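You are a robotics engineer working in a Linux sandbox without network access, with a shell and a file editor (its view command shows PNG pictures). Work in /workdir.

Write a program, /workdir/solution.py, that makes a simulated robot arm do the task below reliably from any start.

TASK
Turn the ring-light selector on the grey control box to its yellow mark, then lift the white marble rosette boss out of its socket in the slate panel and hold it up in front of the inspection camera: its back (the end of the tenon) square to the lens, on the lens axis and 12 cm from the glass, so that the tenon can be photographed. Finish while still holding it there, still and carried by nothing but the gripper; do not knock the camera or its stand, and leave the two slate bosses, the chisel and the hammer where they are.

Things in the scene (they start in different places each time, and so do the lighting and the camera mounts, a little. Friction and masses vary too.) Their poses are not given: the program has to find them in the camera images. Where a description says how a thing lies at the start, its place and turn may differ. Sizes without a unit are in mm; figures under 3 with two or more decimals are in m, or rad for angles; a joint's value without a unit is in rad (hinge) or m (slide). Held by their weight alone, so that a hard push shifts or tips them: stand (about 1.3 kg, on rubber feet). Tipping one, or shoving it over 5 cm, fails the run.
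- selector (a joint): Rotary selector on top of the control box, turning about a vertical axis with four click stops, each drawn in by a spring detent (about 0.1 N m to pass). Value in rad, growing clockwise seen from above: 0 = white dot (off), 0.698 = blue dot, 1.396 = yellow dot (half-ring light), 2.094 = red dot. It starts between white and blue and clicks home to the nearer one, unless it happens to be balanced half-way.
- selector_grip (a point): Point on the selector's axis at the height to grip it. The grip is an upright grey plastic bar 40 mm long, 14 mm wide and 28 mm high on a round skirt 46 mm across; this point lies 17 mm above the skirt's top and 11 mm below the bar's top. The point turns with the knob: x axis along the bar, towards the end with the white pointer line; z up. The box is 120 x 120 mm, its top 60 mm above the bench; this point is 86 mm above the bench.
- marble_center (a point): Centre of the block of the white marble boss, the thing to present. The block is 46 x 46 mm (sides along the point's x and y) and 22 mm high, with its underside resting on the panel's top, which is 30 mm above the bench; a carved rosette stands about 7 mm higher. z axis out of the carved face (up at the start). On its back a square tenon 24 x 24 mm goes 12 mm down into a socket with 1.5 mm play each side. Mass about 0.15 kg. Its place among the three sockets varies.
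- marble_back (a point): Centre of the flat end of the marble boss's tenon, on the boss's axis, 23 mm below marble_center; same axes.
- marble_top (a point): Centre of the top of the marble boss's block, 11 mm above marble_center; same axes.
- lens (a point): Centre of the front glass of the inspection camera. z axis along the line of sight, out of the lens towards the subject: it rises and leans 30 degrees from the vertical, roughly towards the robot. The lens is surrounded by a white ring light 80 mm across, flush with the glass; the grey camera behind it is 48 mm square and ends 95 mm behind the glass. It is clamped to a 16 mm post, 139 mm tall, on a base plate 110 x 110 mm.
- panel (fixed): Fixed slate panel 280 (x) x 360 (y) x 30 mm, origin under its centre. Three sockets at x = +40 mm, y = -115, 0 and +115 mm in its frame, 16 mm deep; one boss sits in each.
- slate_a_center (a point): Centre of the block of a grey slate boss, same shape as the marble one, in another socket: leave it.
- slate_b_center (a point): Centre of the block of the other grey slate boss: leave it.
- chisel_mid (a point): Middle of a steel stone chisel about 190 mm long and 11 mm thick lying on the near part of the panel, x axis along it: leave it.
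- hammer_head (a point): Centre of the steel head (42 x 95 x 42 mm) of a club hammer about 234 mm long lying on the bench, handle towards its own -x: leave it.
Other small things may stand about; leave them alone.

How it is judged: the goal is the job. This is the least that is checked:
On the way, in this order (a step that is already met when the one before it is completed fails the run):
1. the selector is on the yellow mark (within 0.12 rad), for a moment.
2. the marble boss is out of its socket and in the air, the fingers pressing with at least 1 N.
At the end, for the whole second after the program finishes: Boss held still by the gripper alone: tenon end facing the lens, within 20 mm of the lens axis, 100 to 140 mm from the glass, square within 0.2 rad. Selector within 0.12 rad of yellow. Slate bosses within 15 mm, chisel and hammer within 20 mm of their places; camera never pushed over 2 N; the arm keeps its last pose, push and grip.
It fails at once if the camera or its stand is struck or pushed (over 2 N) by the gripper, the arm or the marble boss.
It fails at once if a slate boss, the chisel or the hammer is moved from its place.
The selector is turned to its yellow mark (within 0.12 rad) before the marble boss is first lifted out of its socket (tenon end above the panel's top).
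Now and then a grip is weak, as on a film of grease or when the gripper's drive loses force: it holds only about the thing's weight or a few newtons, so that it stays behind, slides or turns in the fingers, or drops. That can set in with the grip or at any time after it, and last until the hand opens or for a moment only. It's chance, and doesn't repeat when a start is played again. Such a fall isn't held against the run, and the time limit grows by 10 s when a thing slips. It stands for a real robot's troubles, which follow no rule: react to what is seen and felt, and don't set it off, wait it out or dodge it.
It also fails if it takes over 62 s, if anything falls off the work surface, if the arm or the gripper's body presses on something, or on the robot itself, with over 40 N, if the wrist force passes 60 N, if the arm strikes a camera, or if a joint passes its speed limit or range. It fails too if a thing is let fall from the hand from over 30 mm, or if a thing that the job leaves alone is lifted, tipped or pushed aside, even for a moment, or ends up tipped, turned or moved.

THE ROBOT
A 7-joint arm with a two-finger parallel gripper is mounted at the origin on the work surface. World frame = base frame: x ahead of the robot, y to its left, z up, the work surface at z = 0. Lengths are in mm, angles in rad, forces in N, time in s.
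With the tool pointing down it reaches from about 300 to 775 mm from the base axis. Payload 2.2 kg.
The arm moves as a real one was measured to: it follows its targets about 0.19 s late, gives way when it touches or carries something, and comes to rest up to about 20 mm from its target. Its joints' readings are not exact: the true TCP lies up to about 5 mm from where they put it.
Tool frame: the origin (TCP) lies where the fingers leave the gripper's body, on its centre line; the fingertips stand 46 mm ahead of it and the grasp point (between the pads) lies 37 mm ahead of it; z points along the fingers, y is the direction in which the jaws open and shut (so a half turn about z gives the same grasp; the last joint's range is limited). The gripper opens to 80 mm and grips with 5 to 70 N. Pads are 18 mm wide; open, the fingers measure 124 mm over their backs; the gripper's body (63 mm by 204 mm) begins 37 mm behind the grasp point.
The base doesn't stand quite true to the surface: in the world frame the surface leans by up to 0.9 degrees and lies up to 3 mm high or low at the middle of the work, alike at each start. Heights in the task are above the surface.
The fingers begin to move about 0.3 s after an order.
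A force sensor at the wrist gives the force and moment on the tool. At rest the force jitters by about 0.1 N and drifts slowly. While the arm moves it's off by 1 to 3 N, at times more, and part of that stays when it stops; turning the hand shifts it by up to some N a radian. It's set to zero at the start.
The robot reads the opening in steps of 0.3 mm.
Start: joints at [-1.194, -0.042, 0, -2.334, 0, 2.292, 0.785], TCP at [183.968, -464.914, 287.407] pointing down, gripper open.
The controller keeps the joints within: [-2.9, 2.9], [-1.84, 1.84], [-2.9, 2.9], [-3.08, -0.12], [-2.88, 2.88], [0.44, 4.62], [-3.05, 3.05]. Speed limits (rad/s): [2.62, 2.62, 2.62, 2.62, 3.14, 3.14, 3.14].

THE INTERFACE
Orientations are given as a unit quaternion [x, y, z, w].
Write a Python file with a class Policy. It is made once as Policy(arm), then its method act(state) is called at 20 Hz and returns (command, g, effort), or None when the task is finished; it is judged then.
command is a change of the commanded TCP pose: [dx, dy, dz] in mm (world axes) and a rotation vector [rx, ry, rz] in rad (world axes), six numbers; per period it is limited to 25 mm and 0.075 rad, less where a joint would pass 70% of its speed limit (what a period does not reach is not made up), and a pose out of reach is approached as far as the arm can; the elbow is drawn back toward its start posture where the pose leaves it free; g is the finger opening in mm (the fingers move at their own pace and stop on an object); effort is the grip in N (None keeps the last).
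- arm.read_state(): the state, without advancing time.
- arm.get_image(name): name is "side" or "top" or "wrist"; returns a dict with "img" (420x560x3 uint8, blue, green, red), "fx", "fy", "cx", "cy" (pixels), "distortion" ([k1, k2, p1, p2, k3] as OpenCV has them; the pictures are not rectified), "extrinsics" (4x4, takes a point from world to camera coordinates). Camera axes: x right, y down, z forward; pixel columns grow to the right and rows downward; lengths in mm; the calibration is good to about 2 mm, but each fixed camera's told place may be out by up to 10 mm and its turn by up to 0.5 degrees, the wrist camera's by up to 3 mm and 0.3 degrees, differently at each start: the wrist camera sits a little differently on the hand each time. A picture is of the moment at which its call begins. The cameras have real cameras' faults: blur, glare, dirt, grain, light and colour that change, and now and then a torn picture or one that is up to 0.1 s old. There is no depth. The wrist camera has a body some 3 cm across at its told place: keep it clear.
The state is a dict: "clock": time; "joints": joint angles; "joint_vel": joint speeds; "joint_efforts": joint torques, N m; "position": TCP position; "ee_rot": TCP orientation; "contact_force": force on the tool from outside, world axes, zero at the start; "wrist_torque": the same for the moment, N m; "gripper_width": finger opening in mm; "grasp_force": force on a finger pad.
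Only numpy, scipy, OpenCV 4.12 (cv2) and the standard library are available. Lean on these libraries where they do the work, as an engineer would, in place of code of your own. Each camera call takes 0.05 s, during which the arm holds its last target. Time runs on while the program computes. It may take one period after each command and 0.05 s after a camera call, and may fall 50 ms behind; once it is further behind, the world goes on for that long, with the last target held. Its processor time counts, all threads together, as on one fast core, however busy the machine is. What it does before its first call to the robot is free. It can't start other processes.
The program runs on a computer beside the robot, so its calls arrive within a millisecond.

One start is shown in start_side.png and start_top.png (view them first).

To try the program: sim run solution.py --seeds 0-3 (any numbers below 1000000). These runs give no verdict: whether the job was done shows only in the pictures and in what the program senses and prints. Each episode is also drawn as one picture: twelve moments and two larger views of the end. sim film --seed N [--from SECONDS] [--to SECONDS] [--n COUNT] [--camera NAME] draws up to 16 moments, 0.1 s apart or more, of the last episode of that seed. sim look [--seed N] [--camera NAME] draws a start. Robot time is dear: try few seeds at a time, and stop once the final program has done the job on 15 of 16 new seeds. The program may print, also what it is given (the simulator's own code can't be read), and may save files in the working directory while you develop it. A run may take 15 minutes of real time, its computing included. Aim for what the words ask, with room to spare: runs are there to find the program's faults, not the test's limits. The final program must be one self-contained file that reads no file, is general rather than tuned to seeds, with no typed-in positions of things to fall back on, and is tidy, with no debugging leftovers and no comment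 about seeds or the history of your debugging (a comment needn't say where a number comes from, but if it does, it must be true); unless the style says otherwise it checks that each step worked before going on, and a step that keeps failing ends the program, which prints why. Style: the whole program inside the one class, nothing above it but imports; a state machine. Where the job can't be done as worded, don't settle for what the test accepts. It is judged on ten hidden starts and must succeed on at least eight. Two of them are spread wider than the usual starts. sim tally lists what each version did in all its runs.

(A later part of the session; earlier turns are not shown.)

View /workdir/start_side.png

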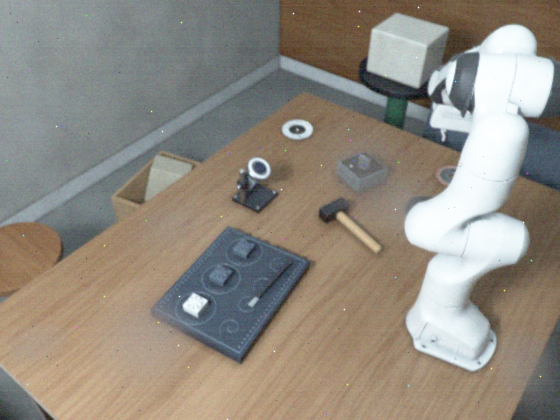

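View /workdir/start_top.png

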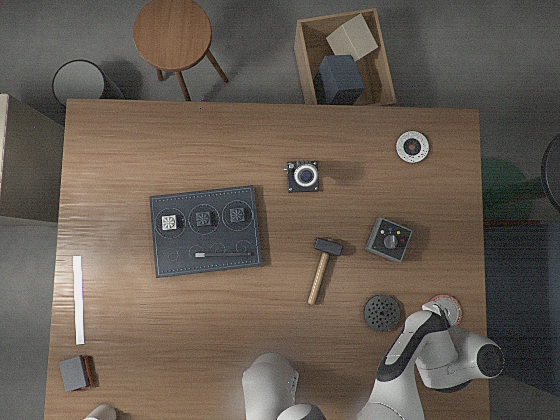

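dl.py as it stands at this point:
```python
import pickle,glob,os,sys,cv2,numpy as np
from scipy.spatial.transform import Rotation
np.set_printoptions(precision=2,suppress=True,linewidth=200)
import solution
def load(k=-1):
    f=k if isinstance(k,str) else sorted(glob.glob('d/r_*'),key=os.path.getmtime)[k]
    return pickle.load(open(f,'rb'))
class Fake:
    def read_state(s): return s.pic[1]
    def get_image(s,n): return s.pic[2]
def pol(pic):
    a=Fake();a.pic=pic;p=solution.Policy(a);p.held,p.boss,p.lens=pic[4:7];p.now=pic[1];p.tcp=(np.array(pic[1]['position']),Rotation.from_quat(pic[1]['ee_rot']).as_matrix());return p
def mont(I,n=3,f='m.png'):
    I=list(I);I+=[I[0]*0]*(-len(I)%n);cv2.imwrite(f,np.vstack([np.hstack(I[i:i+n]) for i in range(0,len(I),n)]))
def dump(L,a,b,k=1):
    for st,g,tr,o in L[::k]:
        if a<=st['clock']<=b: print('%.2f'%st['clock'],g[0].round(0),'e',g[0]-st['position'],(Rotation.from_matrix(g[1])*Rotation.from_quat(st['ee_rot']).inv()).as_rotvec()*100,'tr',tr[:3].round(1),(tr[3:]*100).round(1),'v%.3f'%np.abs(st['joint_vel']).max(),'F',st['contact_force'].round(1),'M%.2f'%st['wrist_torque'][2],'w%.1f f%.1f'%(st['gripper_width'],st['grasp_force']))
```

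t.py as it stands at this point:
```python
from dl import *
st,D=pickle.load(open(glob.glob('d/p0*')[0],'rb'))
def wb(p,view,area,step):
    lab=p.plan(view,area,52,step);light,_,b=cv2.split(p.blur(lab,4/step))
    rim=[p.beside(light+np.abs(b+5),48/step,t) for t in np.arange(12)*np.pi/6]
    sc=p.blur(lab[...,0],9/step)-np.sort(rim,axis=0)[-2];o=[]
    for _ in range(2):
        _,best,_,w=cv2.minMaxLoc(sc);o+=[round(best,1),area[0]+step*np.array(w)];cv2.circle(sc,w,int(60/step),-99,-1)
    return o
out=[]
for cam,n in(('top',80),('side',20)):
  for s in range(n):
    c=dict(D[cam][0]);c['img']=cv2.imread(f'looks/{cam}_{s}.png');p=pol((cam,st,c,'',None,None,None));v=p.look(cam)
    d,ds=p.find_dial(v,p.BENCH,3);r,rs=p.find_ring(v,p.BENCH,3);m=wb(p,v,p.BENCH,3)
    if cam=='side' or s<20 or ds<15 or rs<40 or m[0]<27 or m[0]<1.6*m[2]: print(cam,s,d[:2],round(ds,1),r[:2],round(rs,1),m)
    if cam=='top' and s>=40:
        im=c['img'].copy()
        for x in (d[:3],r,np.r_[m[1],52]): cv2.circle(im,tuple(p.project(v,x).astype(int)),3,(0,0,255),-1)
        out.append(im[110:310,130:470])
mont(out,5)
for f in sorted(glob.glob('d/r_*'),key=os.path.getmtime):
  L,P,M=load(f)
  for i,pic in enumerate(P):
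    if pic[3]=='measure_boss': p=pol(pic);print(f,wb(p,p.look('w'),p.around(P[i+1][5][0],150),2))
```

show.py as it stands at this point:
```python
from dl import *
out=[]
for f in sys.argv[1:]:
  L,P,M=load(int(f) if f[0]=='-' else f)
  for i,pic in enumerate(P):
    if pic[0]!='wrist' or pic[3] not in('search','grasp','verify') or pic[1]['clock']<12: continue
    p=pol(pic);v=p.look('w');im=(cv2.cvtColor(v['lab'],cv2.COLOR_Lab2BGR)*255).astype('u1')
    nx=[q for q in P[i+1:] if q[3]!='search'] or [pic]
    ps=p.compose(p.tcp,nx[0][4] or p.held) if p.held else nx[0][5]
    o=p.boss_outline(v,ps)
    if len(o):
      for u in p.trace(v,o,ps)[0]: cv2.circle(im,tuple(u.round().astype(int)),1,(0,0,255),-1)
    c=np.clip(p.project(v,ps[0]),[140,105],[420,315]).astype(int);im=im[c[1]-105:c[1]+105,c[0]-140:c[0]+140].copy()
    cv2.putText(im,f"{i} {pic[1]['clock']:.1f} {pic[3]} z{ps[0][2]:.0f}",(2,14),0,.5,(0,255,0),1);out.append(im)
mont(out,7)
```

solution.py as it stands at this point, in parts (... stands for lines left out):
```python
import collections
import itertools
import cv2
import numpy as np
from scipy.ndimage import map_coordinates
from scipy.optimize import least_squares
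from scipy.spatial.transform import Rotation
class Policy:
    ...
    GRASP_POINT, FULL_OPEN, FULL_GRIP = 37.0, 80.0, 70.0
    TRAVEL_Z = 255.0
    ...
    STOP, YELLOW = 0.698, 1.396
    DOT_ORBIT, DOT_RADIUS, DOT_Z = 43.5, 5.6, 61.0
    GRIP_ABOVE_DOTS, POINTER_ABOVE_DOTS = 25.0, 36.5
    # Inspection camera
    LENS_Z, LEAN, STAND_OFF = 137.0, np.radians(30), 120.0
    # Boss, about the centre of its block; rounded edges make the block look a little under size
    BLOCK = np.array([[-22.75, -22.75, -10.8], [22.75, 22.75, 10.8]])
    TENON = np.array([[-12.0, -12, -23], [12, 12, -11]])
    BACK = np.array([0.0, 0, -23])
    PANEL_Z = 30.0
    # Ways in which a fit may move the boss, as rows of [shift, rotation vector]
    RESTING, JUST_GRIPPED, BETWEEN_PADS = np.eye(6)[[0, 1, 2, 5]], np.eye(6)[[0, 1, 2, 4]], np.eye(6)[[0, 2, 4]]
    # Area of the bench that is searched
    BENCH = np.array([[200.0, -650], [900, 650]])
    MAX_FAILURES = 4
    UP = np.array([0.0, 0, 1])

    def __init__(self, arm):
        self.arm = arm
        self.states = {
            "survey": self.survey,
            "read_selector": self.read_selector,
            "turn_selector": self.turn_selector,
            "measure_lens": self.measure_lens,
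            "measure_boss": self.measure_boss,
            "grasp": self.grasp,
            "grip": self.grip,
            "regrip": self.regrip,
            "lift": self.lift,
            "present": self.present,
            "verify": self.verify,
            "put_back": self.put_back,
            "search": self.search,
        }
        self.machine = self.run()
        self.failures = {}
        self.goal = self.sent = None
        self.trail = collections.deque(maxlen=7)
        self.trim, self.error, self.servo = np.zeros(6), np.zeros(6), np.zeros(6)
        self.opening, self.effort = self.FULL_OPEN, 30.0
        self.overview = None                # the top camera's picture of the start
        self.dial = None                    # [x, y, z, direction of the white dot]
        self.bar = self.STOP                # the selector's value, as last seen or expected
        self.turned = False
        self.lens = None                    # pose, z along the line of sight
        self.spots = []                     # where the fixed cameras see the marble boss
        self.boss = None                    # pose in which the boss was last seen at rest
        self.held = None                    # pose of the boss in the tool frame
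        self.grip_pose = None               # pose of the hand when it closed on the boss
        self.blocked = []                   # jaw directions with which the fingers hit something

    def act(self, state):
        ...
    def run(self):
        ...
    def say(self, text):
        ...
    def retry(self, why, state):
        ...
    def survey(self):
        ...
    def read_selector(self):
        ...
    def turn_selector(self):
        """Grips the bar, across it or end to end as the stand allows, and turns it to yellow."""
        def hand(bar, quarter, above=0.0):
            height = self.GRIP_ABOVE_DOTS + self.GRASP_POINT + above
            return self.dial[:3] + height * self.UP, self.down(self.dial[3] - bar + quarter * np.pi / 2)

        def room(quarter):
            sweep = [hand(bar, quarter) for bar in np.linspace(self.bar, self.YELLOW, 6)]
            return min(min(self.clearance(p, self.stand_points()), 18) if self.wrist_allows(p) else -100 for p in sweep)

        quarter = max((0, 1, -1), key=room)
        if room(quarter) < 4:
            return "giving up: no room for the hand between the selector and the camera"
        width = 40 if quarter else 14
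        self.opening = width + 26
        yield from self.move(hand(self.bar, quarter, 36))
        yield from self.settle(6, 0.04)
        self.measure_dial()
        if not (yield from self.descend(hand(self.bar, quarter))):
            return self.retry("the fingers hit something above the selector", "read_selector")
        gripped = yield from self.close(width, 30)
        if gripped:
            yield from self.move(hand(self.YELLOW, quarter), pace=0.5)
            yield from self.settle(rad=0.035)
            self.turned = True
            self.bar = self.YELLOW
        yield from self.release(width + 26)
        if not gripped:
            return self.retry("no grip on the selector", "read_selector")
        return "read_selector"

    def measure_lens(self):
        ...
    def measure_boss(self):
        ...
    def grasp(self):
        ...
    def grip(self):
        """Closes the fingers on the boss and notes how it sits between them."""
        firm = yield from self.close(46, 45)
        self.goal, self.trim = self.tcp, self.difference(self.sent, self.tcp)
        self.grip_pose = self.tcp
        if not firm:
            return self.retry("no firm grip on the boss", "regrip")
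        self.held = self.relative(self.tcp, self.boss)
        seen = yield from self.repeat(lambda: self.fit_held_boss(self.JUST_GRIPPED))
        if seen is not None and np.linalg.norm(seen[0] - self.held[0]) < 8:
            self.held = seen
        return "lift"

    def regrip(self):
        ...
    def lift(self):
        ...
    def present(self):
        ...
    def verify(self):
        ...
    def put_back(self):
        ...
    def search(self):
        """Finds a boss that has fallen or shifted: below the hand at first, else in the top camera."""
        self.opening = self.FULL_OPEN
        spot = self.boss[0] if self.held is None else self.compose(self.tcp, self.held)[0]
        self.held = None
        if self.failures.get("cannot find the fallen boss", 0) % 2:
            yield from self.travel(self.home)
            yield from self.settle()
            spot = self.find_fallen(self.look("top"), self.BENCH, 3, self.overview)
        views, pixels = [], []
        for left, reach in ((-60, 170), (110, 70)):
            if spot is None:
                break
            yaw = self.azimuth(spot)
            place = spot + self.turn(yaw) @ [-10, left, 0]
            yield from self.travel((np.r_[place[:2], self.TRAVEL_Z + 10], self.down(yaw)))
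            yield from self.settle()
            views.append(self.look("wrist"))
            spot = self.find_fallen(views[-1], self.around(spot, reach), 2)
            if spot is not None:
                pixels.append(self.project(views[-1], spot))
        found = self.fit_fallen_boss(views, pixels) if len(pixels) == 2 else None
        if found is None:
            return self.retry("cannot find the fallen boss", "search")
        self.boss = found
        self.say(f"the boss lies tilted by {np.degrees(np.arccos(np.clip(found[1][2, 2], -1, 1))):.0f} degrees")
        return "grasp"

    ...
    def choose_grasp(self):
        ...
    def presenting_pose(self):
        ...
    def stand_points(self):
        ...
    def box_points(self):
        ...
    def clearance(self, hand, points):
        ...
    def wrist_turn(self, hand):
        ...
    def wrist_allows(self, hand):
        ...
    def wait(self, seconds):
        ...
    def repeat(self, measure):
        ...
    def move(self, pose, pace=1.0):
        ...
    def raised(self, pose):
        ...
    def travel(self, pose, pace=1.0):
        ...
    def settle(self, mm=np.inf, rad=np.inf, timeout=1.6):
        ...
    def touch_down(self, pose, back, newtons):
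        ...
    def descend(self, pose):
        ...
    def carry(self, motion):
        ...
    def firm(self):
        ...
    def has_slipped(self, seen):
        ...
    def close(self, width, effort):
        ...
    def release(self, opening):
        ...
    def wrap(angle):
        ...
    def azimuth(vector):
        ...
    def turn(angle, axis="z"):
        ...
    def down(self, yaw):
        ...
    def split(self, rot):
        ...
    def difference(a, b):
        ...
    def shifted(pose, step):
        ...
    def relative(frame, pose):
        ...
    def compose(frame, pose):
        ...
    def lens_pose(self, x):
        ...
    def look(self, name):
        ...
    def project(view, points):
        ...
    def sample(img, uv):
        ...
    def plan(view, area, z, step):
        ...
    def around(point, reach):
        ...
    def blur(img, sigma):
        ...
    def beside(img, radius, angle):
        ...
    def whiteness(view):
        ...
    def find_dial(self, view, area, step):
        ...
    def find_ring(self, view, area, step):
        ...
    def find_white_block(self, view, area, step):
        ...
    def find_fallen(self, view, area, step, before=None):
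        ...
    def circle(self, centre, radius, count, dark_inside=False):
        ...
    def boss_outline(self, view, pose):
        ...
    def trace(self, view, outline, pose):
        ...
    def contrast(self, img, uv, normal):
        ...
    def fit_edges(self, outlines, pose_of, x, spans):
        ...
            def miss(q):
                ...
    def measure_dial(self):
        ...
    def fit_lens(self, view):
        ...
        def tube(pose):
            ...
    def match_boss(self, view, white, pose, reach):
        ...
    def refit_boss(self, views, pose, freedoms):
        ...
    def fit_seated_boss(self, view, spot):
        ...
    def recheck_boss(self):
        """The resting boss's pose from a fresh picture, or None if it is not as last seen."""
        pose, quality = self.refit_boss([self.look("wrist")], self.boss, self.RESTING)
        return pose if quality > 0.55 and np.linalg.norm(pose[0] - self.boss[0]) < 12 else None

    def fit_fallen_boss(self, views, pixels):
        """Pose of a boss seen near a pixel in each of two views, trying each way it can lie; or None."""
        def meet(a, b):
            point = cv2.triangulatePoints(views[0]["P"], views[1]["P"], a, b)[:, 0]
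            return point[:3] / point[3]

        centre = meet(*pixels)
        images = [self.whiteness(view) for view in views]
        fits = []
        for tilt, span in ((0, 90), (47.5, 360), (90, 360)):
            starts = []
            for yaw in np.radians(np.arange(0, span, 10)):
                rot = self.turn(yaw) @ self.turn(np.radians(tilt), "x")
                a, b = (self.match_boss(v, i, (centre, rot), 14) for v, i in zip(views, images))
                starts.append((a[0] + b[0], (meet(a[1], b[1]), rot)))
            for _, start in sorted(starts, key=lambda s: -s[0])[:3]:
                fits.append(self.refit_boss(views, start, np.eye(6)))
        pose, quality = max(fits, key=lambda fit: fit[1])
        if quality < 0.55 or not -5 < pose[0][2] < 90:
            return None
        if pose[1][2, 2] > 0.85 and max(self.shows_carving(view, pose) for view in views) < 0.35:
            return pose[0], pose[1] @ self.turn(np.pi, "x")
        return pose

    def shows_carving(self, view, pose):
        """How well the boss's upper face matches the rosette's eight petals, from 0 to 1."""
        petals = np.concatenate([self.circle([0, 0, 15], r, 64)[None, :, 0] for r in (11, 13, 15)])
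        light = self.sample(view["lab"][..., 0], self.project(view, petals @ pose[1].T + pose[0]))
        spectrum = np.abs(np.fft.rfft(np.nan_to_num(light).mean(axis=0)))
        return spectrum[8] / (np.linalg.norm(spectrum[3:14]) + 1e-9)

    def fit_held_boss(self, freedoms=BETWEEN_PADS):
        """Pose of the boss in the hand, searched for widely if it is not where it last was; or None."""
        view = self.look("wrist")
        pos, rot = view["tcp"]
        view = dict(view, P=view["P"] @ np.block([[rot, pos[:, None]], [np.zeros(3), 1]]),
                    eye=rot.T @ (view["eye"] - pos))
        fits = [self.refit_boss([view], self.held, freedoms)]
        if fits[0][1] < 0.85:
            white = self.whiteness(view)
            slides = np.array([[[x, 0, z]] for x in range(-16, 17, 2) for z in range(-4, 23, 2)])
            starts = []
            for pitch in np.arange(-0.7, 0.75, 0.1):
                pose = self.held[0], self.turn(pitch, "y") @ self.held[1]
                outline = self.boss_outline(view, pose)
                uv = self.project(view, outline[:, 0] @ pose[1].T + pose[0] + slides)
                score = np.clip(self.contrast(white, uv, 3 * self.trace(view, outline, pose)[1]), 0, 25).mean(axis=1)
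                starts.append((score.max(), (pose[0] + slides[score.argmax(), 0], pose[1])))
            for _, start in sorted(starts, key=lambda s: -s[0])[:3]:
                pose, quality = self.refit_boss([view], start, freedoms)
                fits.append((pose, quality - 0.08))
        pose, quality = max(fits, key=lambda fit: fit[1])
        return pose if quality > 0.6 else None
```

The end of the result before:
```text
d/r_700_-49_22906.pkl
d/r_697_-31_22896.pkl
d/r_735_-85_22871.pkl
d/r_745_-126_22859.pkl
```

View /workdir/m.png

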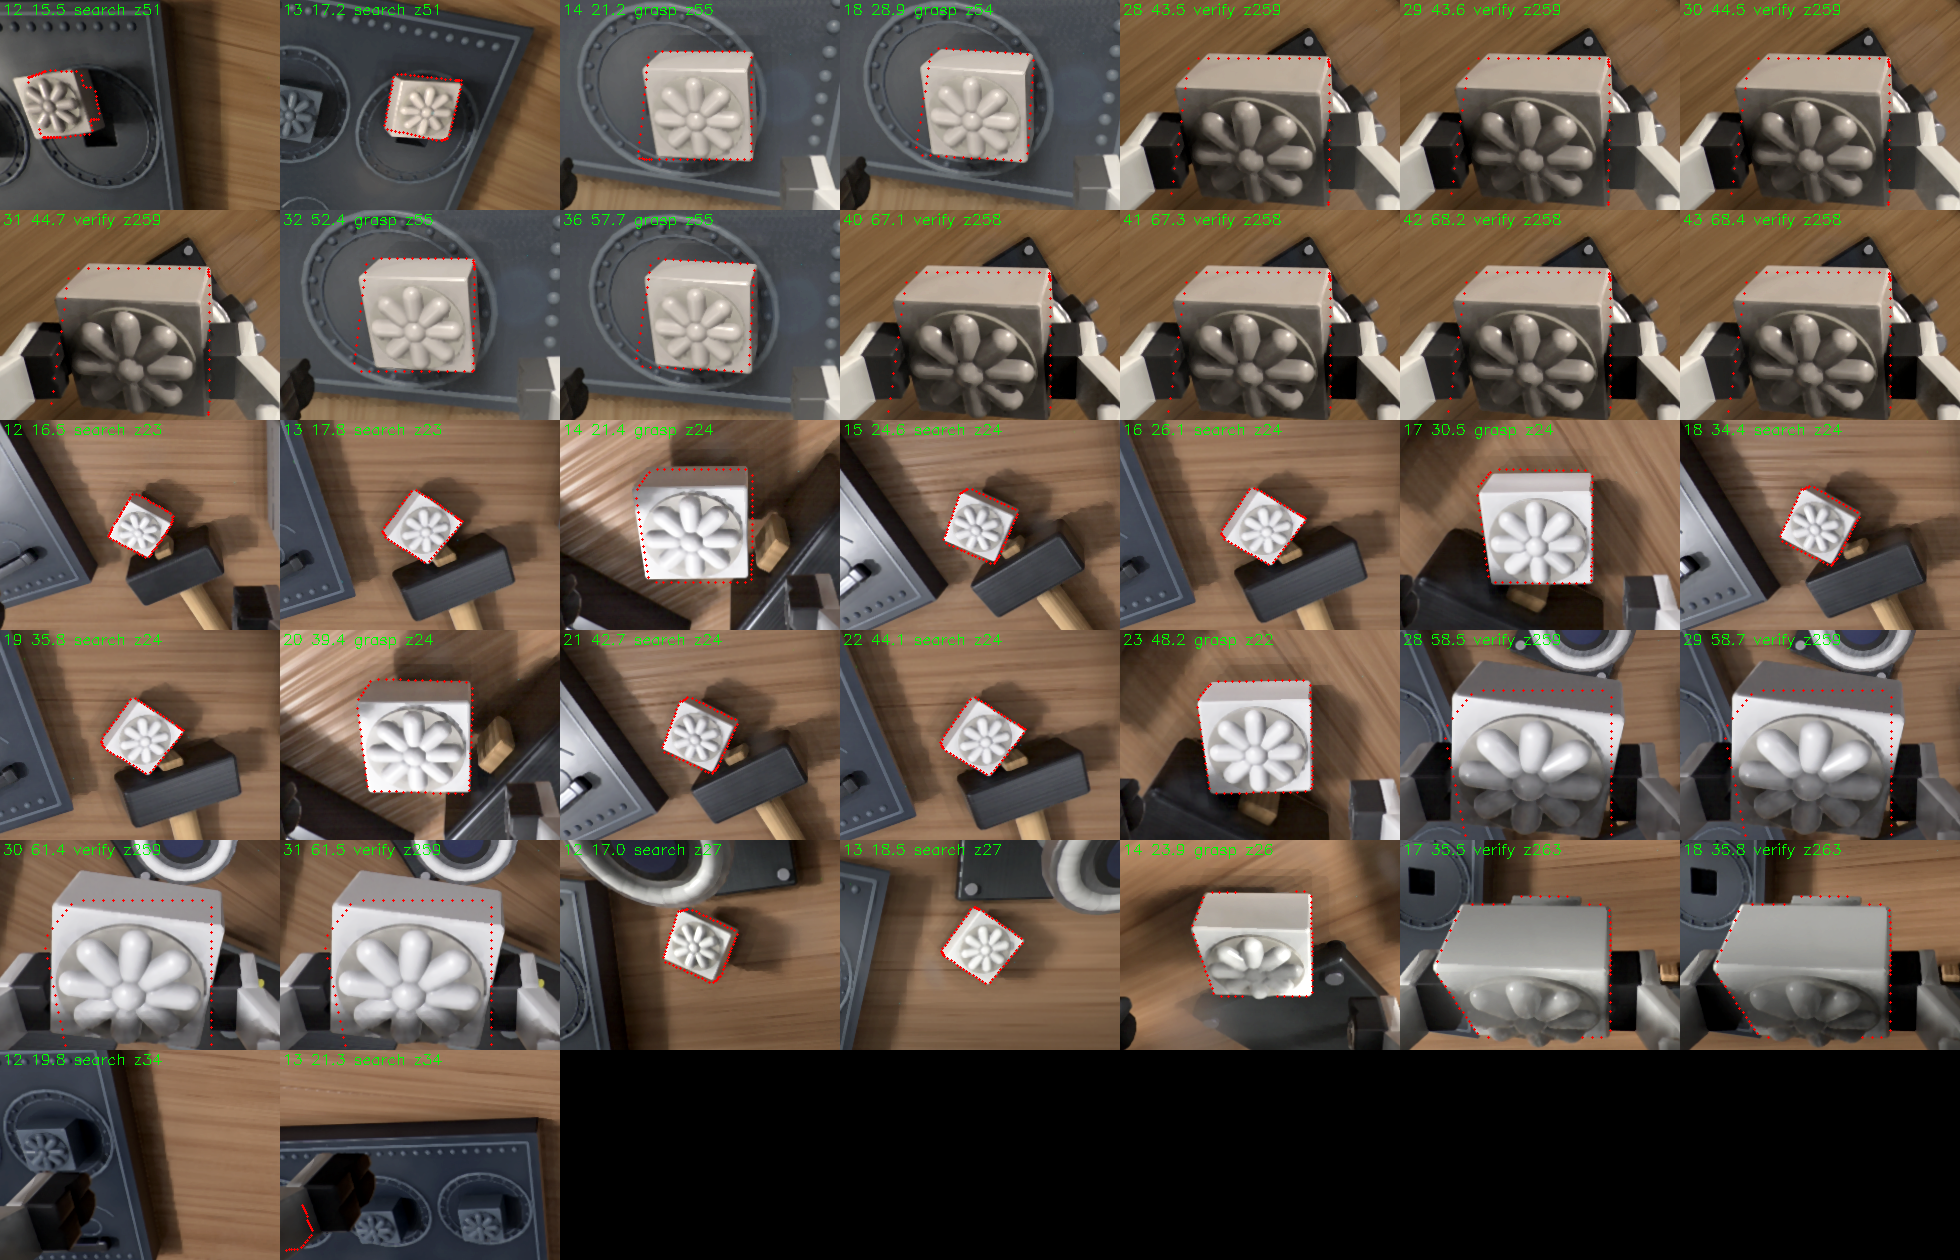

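```bash
cd /workdir; python3 - <<'E'
from dl import *
for f in sorted(glob.glob('d/r_*'),key=os.path.getmtime):
  L,P,M=load(f);t=np.array([l[0]['clock'] for l in L]);g=np.array([l[0]['grasp_force'] for l in L]);w=np.array([l[0]['gripper_width'] for l in L]);o=np.array([l[3] for l in L])
  for tt,m in M:
    if 'force' in m or 'weak' in m or 'no grip' in m or 'behind' in m:
      k=(t>tt-1.6)&(t<tt+.5);print(f,tt,m,g[k].round().astype(int),w[k][::4])
out=[]
for f in ('d/r_745_-126_22859.pkl','d/r_700_-49_22906.pkl'):
  L,P,M=load(f);out+=[p[2]['img'] for p in P if p[3]=='search']
mont(out,2)
E
```

View /workdir/m.png

```text
d/r_689_-218_22413.pkl 26.3667 the grip is too weak to lift the boss [ 0  0  0  0  0  0  0  0  0  0  0  0  0  0  0  0  0  0  0  0  0  0  0  0 45 45 45 45 45 15 15 15 15 15 15 15 15] [71.91 71.91 71.91 71.91 71.91 61.2  45.59 45.59 45.9  45.9 ]
d/r_689_-218_22413.pkl 34.5583 no grip on the boss [ 0  0  0  0  0  0  0  0  0  0  0  0  0  0  0  0  1 45 45 45 19 11 10 10 10 10 10  0  0  0  0  0  0  0  0  0  0  0  0  0  0] [71.91 71.91 71.91 65.79 46.21 45.9  45.9  52.02 70.07 71.91 71.91]
d/r_700_-49_22906.pkl 25.35 the grip on the boss lost its force [44 44 44 44 44 44 44 44 44 44 44 44 44 44 44 44 44 44 44 44 44 44 44 44 44 34 28 27 27 27 27 27 27 27 27 27] [46.21 46.21 46.21 46.21 46.21 46.21 46.21 45.59 45.59]
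d/r_700_-49_22906.pkl 33.4167 the boss stayed behind [44 44 44 44 44 44 44 44 44 44 44 44 44 44 44 44 44 44 44 44 44 44 44 44 44 44 44 44 44 44 44 44] [46.82 46.82 46.82 46.82 46.82 46.82 46.82 46.82]
d/r_700_-49_22906.pkl 55.2583 the grip on the boss lost its force [ 0  0  0  0  0  0  0  0  0  0  0  0  0  0  0  0  0  0  0  0  0  0  0 44 44 44 44 46 14 14 14 14 14 14 14  0  0  0] [71.91 71.91 71.91 71.91 71.91 61.2  46.51 45.9  45.9  52.02]
```

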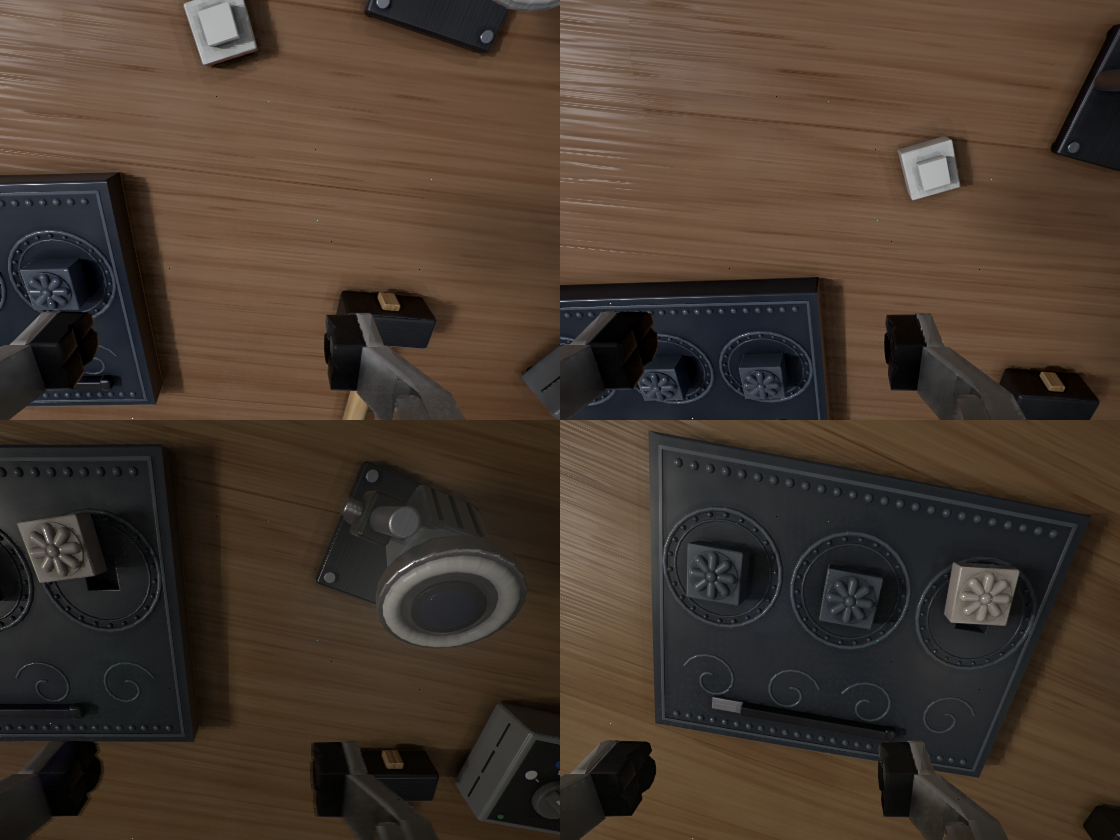

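```bash
cd /workdir; python3 - <<'E'
s=open('solution.py').read()
def between(a,b,new):
    global s
    i=s.index(a);j=s.index(b,i) if b else len(s);s=s[:i]+new+s[j:]
def rep(a,b):
    global s
    assert a in s,a
    s=s.replace(a,b)
between("        fits = []\n        for tilt, span","    def shows_carving",'''        fits = []
        for tilt, span in ((0, 90), (47.5, 360), (90, 360), (180, 90)):
            starts = []
            for yaw in np.radians(np.arange(0, span, 10)):
                rot = self.turn(yaw) @ self.turn(np.radians(tilt), "x")
                a, b = (self.match_boss(v, i, (centre, rot), 18) for v, i in zip(views, images))
                starts.append((a[0] + b[0], (meet(a[1], b[1]), rot)))
            for _, start in sorted(starts, key=lambda s: -s[0])[:3]:
                for freedoms in (self.RESTING, np.eye(6)):
                    start, quality = self.refit_boss(views, start, freedoms)
                    if quality > 0.5 and -5 < start[0][2] < 90:
                        carving = [self.shows_carving(view, start) for view in views
                                   if (view["eye"] - start[0]) @ start[1][:, 2] > 0.4 * np.linalg.norm(view["eye"] - start[0])]
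                        fits.append((quality + 0.6 * max(carving, default=0.35) - 0.01 * len(freedoms), start))
        return max(fits, key=lambda fit: fit[0])[1] if fits else None

''')
open('solution.py','w').write(s)
E
cat > t.py <<'E'
from dl import *
import time
out=[]
for f in sorted(glob.glob('d/r_*'),key=os.path.getmtime):
  L,P,M=load(f);S=[p for p in P if p[3]=='search']
  for a,b in list(zip(S[::2],S[1::2]))[:2]:
    nx=[q for q in P if q[1]['clock']>b[1]['clock'] and q[3]=='grasp'];spot=nx[0][5][0] if nx else np.array([700,70,20.])
    p=pol(a);p.dial=np.array([0,0,0,0.]);V=[pol(q).look('w') for q in(a,b)]
    px=[p.project(v,p.find_fallen(v,p.around(spot,90),2)) for v in V]
    rb=p.refit_boss;R=[]
    def f2(vs,ps,fr): r=rb(vs,ps,fr);R.append((round(r[1],2),int(np.degrees(np.arccos(min(1,max(-1,r[0][1][2,2]))))),[round(float(p.shows_carving(v,r[0])),2) for v in vs]));return r
    p.refit_boss=f2
    t=time.time();ps=p.fit_fallen_boss(V,px);print(f,ps[0],np.degrees(np.arccos(min(1,ps[1][2,2]))).round(),round(time.time()-t,1),[ (float(r[0]),)+r[1:] for k in range(4) for r in sorted(R[6*k:6*k+6])[-1:]])
    for v in V:
      c=p.project(v,ps[0]).astype(int)-50;im=cv2.warpAffine((cv2.cvtColor(v['lab'],cv2.COLOR_Lab2BGR)*255).astype('u1'),np.float32([[3,0,-3*c[0]],[0,3,-3*c[1]]]),(300,300))
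      for u in np.r_[p.trace(v,p.boss_outline(v,ps),ps)[0],p.project(v,p.compose(ps,(np.array([0,0,18.]),np.eye(3)))[0])[None]]: cv2.circle(im,tuple(((u-c)*3).round().astype(int)),2,(0,0,255),-1)
      out.append(im)
mont(out,6)
E
python3 t.py
```

View /workdir/m.png

```text
d/r_689_-218_22413.pkl [ 635.84 -232.4    25.23] 44.0 1.7 [(0.72, 6, [0.65, 0.27]), (0.83, 47, [0.47, 0.34]), (0.65, 67, [0.3, 0.33]), (0.73, 174, [0.13, 0.5])]
d/r_689_-218_22413.pkl [ 584.13 -208.68   11.68] 180.0 1.6 [(0.81, 1, [0.09, 0.07]), (0.77, 34, [0.14, 0.2]), (0.61, 77, [0.02, 0.22]), (0.8, 180, [0.24, 0.16])]
d/r_745_-126_22859.pkl [698.48  43.78  10.59] 4.0 1.5 [(0.82, 3, [0.06, 0.13]), (0.98, 4, [0.17, 0.15]), (0.67, 86, [0.03, 0.01]), (0.82, 176, [0.21, 0.21])]
d/r_735_-85_22871.pkl [666.5  -53.05  27.17] 3.0 1.7 [(0.85, 2, [0.53, 0.87]), (0.77, 36, [0.1, 0.23]), (0.61, 80, [0.13, 0.37]), (0.85, 177, [0.17, 0.35])]
d/r_697_-31_22896.pkl [530.9  -36.82  23.03] 4.0 1.6 [(0.98, 3, [0.85, 0.94]), (0.81, 48, [0.08, 0.24]), (0.79, 52, [0.15, 0.16]), (0.98, 180, [0.14, 0.28])]
d/r_697_-31_22896.pkl [530.92 -36.59  23.95] 2.0 1.6 [(0.86, 1, [0.71, 0.85]), (0.84, 1, [0.7, 0.89]), (0.7, 121, [0.25, 0.18]), (0.87, 178, [0.08, 0.27])]
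d/r_700_-49_22906.pkl [673.5  213.57  49.2 ] 5.0 1.7 [(0.73, 14, [0.04, 0.52]), (0.74, 40, [0.22, 0.1]), (0.63, 104, [0.11, 0.08]), (0.75, 165, [0.19, 0.4])]
```

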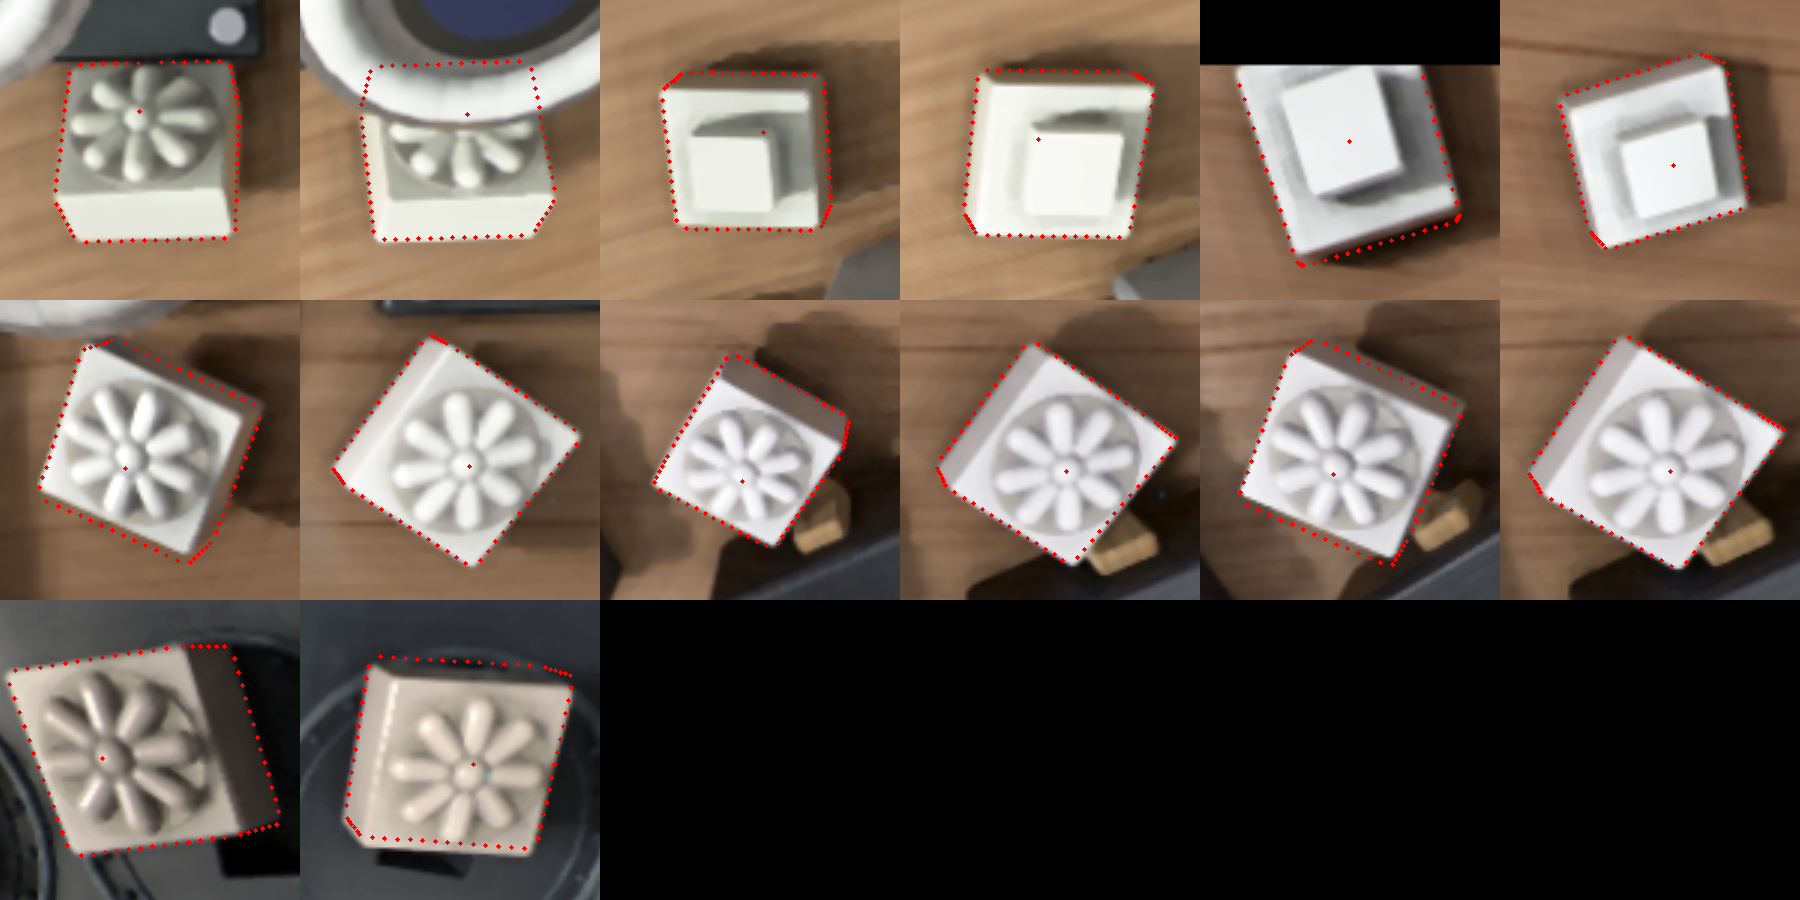

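```bash
cd /workdir; python3 - <<'E'
s=open('solution.py').read()
def between(a,b,new):
    global s
    i=s.index(a);j=s.index(b,i) if b else len(s);s=s[:i]+new+s[j:]
def rep(a,b):
    global s
    assert a in s,a
    s=s.replace(a,b)
between("        fits = []\n        for tilt, span","    def fit_held_boss",'''        fits = []
        for tilt, span in ((0, 90), (47.5, 360), (90, 360)):
            starts = []
            for yaw in np.radians(np.arange(0, span, 10)):
                rot = self.turn(yaw) @ self.turn(np.radians(tilt), "x")
                a, b = (self.match_boss(v, i, (centre, rot), 18) for v, i in zip(views, images))
                starts.append((a[0] + b[0], (meet(a[1], b[1]), rot)))
            for _, pose in sorted(starts, key=lambda s: -s[0])[:3]:
                for freedoms in (self.RESTING, self.FREE):
                    pose, quality = self.refit_boss(views, pose, freedoms)
                    if quality > 0.5 and -5 < pose[0][2] < 90:
                        fits.append((quality + 0.6 * self.carving(views, pose) - 0.01 * len(freedoms), pose))
        if not fits:
            return None
        pose = max(fits, key=lambda fit: fit[0])[1]
        # From above, a boss lying on its face has the same outline as an upright one.
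        if pose[1][2, 2] > 0.85 and self.carving(views, pose) < self.NO_CARVING:
            return pose[0], pose[1] @ self.turn(np.pi, "x")
        return pose

    def carving(self, views, pose):
        """How plainly the rosette's eight petals show where this pose puts them, from 0 to 1."""
        petals = np.array([self.circle([0, 0, 15], r, 64)[:, 0] for r in (11, 13, 15)]) @ pose[1].T + pose[0]
        scores = []
        for view in views:
            sight = view["eye"] - pose[0]
            if sight @ pose[1][:, 2] > 0.4 * np.linalg.norm(sight):
                light = np.nan_to_num(self.sample(view["lab"][..., 0], self.project(view, petals)))
                spectrum = np.abs(np.fft.rfft(light.mean(axis=0)))
                scores.append(spectrum[8] / (np.linalg.norm(spectrum[3:14]) + 1e-9))
        return max(scores, default=self.NO_CARVING)

''')
rep("    RESTING, JUST_GRIPPED, BETWEEN_PADS = np.eye(6)[[0, 1, 2, 5]], np.eye(6)[[0, 1, 2, 4]], np.eye(6)[[0, 2, 4]]\n","""    FREE = np.eye(6)
    RESTING, JUST_GRIPPED, BETWEEN_PADS = FREE[[0, 1, 2, 5]], FREE[[0, 1, 2, 4]], FREE[[0, 2, 4]]
""")
rep("    PANEL_Z = 30.0\n","    PANEL_Z = 30.0\n    NO_CARVING = 0.35\n")
between("        pose, quality = self.refit_boss([self.look(\"wrist\")], self.boss","        return pose if quality > 0.55",'''        views = [self.look("wrist")]
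        pose, quality = self.refit_boss(views, self.boss, self.RESTING)
        if self.fallen:
            tilted, tilted_quality = self.refit_boss(views, pose, self.FREE)
            if tilted_quality > quality + 0.1 and np.linalg.norm(self.difference(tilted, pose)[3:]) < 0.35:
                pose, quality = tilted, tilted_quality
''')
rep("        self.held = None                    # pose","        self.fallen = False                 # whether it has had to be searched for\n        self.held = None                    # pose")
rep("        self.boss = found\n","        self.boss, self.fallen = found, True\n")
rep('''        self.held = self.relative(self.tcp, self.boss)
''','''        centre, axes = self.relative(self.tcp, self.boss)
        gripped = max(np.r_[axes.T, -axes.T], key=lambda axis: axis[1])
        squared_by_pads = Rotation.align_vectors([0, 1, 0], gripped)[0].as_matrix()
        self.held = centre, squared_by_pads @ axes
''')
open('solution.py','w').write(s)
E
sed -i 's/p.shows_carving(v,r\[0\])/p.carving([v],r[0])/; s/range(4) for r/range(3) for r/' t.py; python3 t.py | cut -c1-70
sed 's/quarter = max((0, 1, -1), key=room)/quarter = max((1, -1), key=room)/' solution.py > dev.py; cat devtail.py >> dev.py; sed '/def read_selector/,+2d; s/DELAYS=\[.*\]/DELAYS=[.1]/' droptail.py >> dev.py;  sim run dev.py --seeds 52,6 | grep -v drawn
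```

```text
d/r_689_-218_22413.pkl [ 635.84 -232.4    25.23] 44.0 1.2 [(0.72, 6, [
d/r_689_-218_22413.pkl [ 584.09 -208.7    11.59] 180.0 1.2 [(0.81, 1, 
d/r_745_-126_22859.pkl [698.48  43.78  10.59] 176.0 1.2 [(0.82, 3, [0.
d/r_735_-85_22871.pkl [666.5  -53.05  27.17] 3.0 1.3 [(0.85, 2, [0.53,
d/r_697_-31_22896.pkl [530.9  -36.82  23.03] 4.0 1.2 [(0.98, 3, [0.85,
d/r_697_-31_22896.pkl [530.92 -36.59  23.95] 2.0 1.3 [(0.86, 1, [0.71,
d/r_700_-49_22906.pkl [673.5  213.57  49.2 ] 5.0 1.3 [(0.73, 14, [0.04
seed 52: stopped at 62.00 s: out of time (62.0 s, 3.34 s of it while the program computed)
  peaks (forces smoothed over 0.04 s; joint_speed as a share of its limit): {'wrist_N': 13.6, 'joint_speed': 0.45}
  printed:
      0.0 s  survey
      0.7 s  read_selector
      3.4 s  selector at 0.01 rad
      3.4 s  turn_selector
     13.2 s  read_selector
     16.6 s  selector at 1.38 rad
     16.6 s  measure_lens
     19.7 s  measure_boss
     21.5 s  grasp
     25.0 s  grip
     25.8 s  lift
     29.1 s  present
    DROP [653.93 198.56 261.8 ]
     29.9 s  the boss dropped
     29.9 s  search
     32.9 s  the boss lies tilted by 48 degrees
     32.9 s  grasp
     36.6 s  the boss is not where it was
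     36.6 s  search
     40.6 s  the boss lies tilted by 90 degrees
     40.6 s  grasp
     47.9 s  grip
     48.7 s  lift
     51.9 s  present
     55.2 s  verify
     55.7 s  cannot see how the boss sits in the hand
     55.7 s  present
     57.5 s  verify
     58.0 s  cannot see how the boss sits in the hand
     58.0 s  put_back
seed 6: stopped at 62.00 s: out of time (62.0 s, 1.61 s of it while the program computed)
  peaks (forces smoothed over 0.04 s; joint_speed as a share of its limit): {'wrist_N': 7.96, 'joint_speed': 0.49}
  printed:
      0.0 s  survey
      0.6 s  read_selector
      3.5 s  selector at 0.71 rad
      3.5 s  turn_selector
     11.9 s  read_selector
     15.1 s  selector at 1.41 rad
     15.1 s  measure_lens
     17.9 s  measure_boss
     20.1 s  grasp
     23.8 s  grip
     24.6 s  lift
     27.5 s  present
    DROP [646.62 158.63 258.81]
     28.3 s  the boss dropped
     28.3 s  search
     31.4 s  cannot find the fallen boss
     31.4 s  search
     39.4 s  the boss lies tilted by 91 degrees
     39.4 s  grasp
     46.1 s  grip
     47.0 s  lift
     50.3 s  present
     55.0 s  verify
     55.6 s  tenon 134 mm from the glass, 27 mm off its axis, 0.02 rad from square
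     55.6 s  the boss is not in place before the lens
     55.6 s  present
     57.6 s  verify
     58.2 s  tenon 134 mm from the glass, 28 mm off its axis, 0.01 rad from square
     58.2 s  the boss is not in place before the lens
     58.2 s  present
     60.2 s  verify
     60.8 s  tenon 134 mm from the glass, 28 mm off its axis, 0.01 rad from square
     60.8 s  the boss is not in place before the lens
     60.8 s  present
2 run
```

```bash
cd /workdir; python3 show.py $(ls -t d/r_* | head -2); ls -t d/r_* | head -2; python3 - <<'E'
from dl import *
for k in(-1,-2):
  L,P,M=load(k);print(L[-1][0]['joints'],L[-1][1][0],L[-1][0]['position'],L[-1][2],L[-1][1][1][:,2],P[-1][6][0])
  mont([p[2]['img'] for p in P if p[3]=='search'],3,f'm{-k}.png')
cv2.imwrite('m2.png',np.vstack([cv2.imread('m1.png'),cv2.imread('m2.png')]))
E
```

View /workdir/m.png

View /workdir/m2.png

```text
d/r_700_-48_23070.pkl
d/r_719_-195_23069.pkl
[ 0.79  0.56 -0.19 -1.59 -0.43  2.01  2.63] [593.44 350.83 253.57] [580.29 347.97 253.06] [-2.37 -1.59  5.03 -0.01  0.01  0.02] [ 0.24 -0.43 -0.87] [700.73 -48.84 134.46]
[-0.48  0.74  0.16 -1.14  0.27  1.37 -2.01] [ 667.48 -184.04  295.94] [ 636.48 -184.27  295.85] [40.   37.66 20.31 -0.06 -0.15  0.07] [-0.31  0.49 -0.81] [ 719.6  -195.03  140.54]
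```

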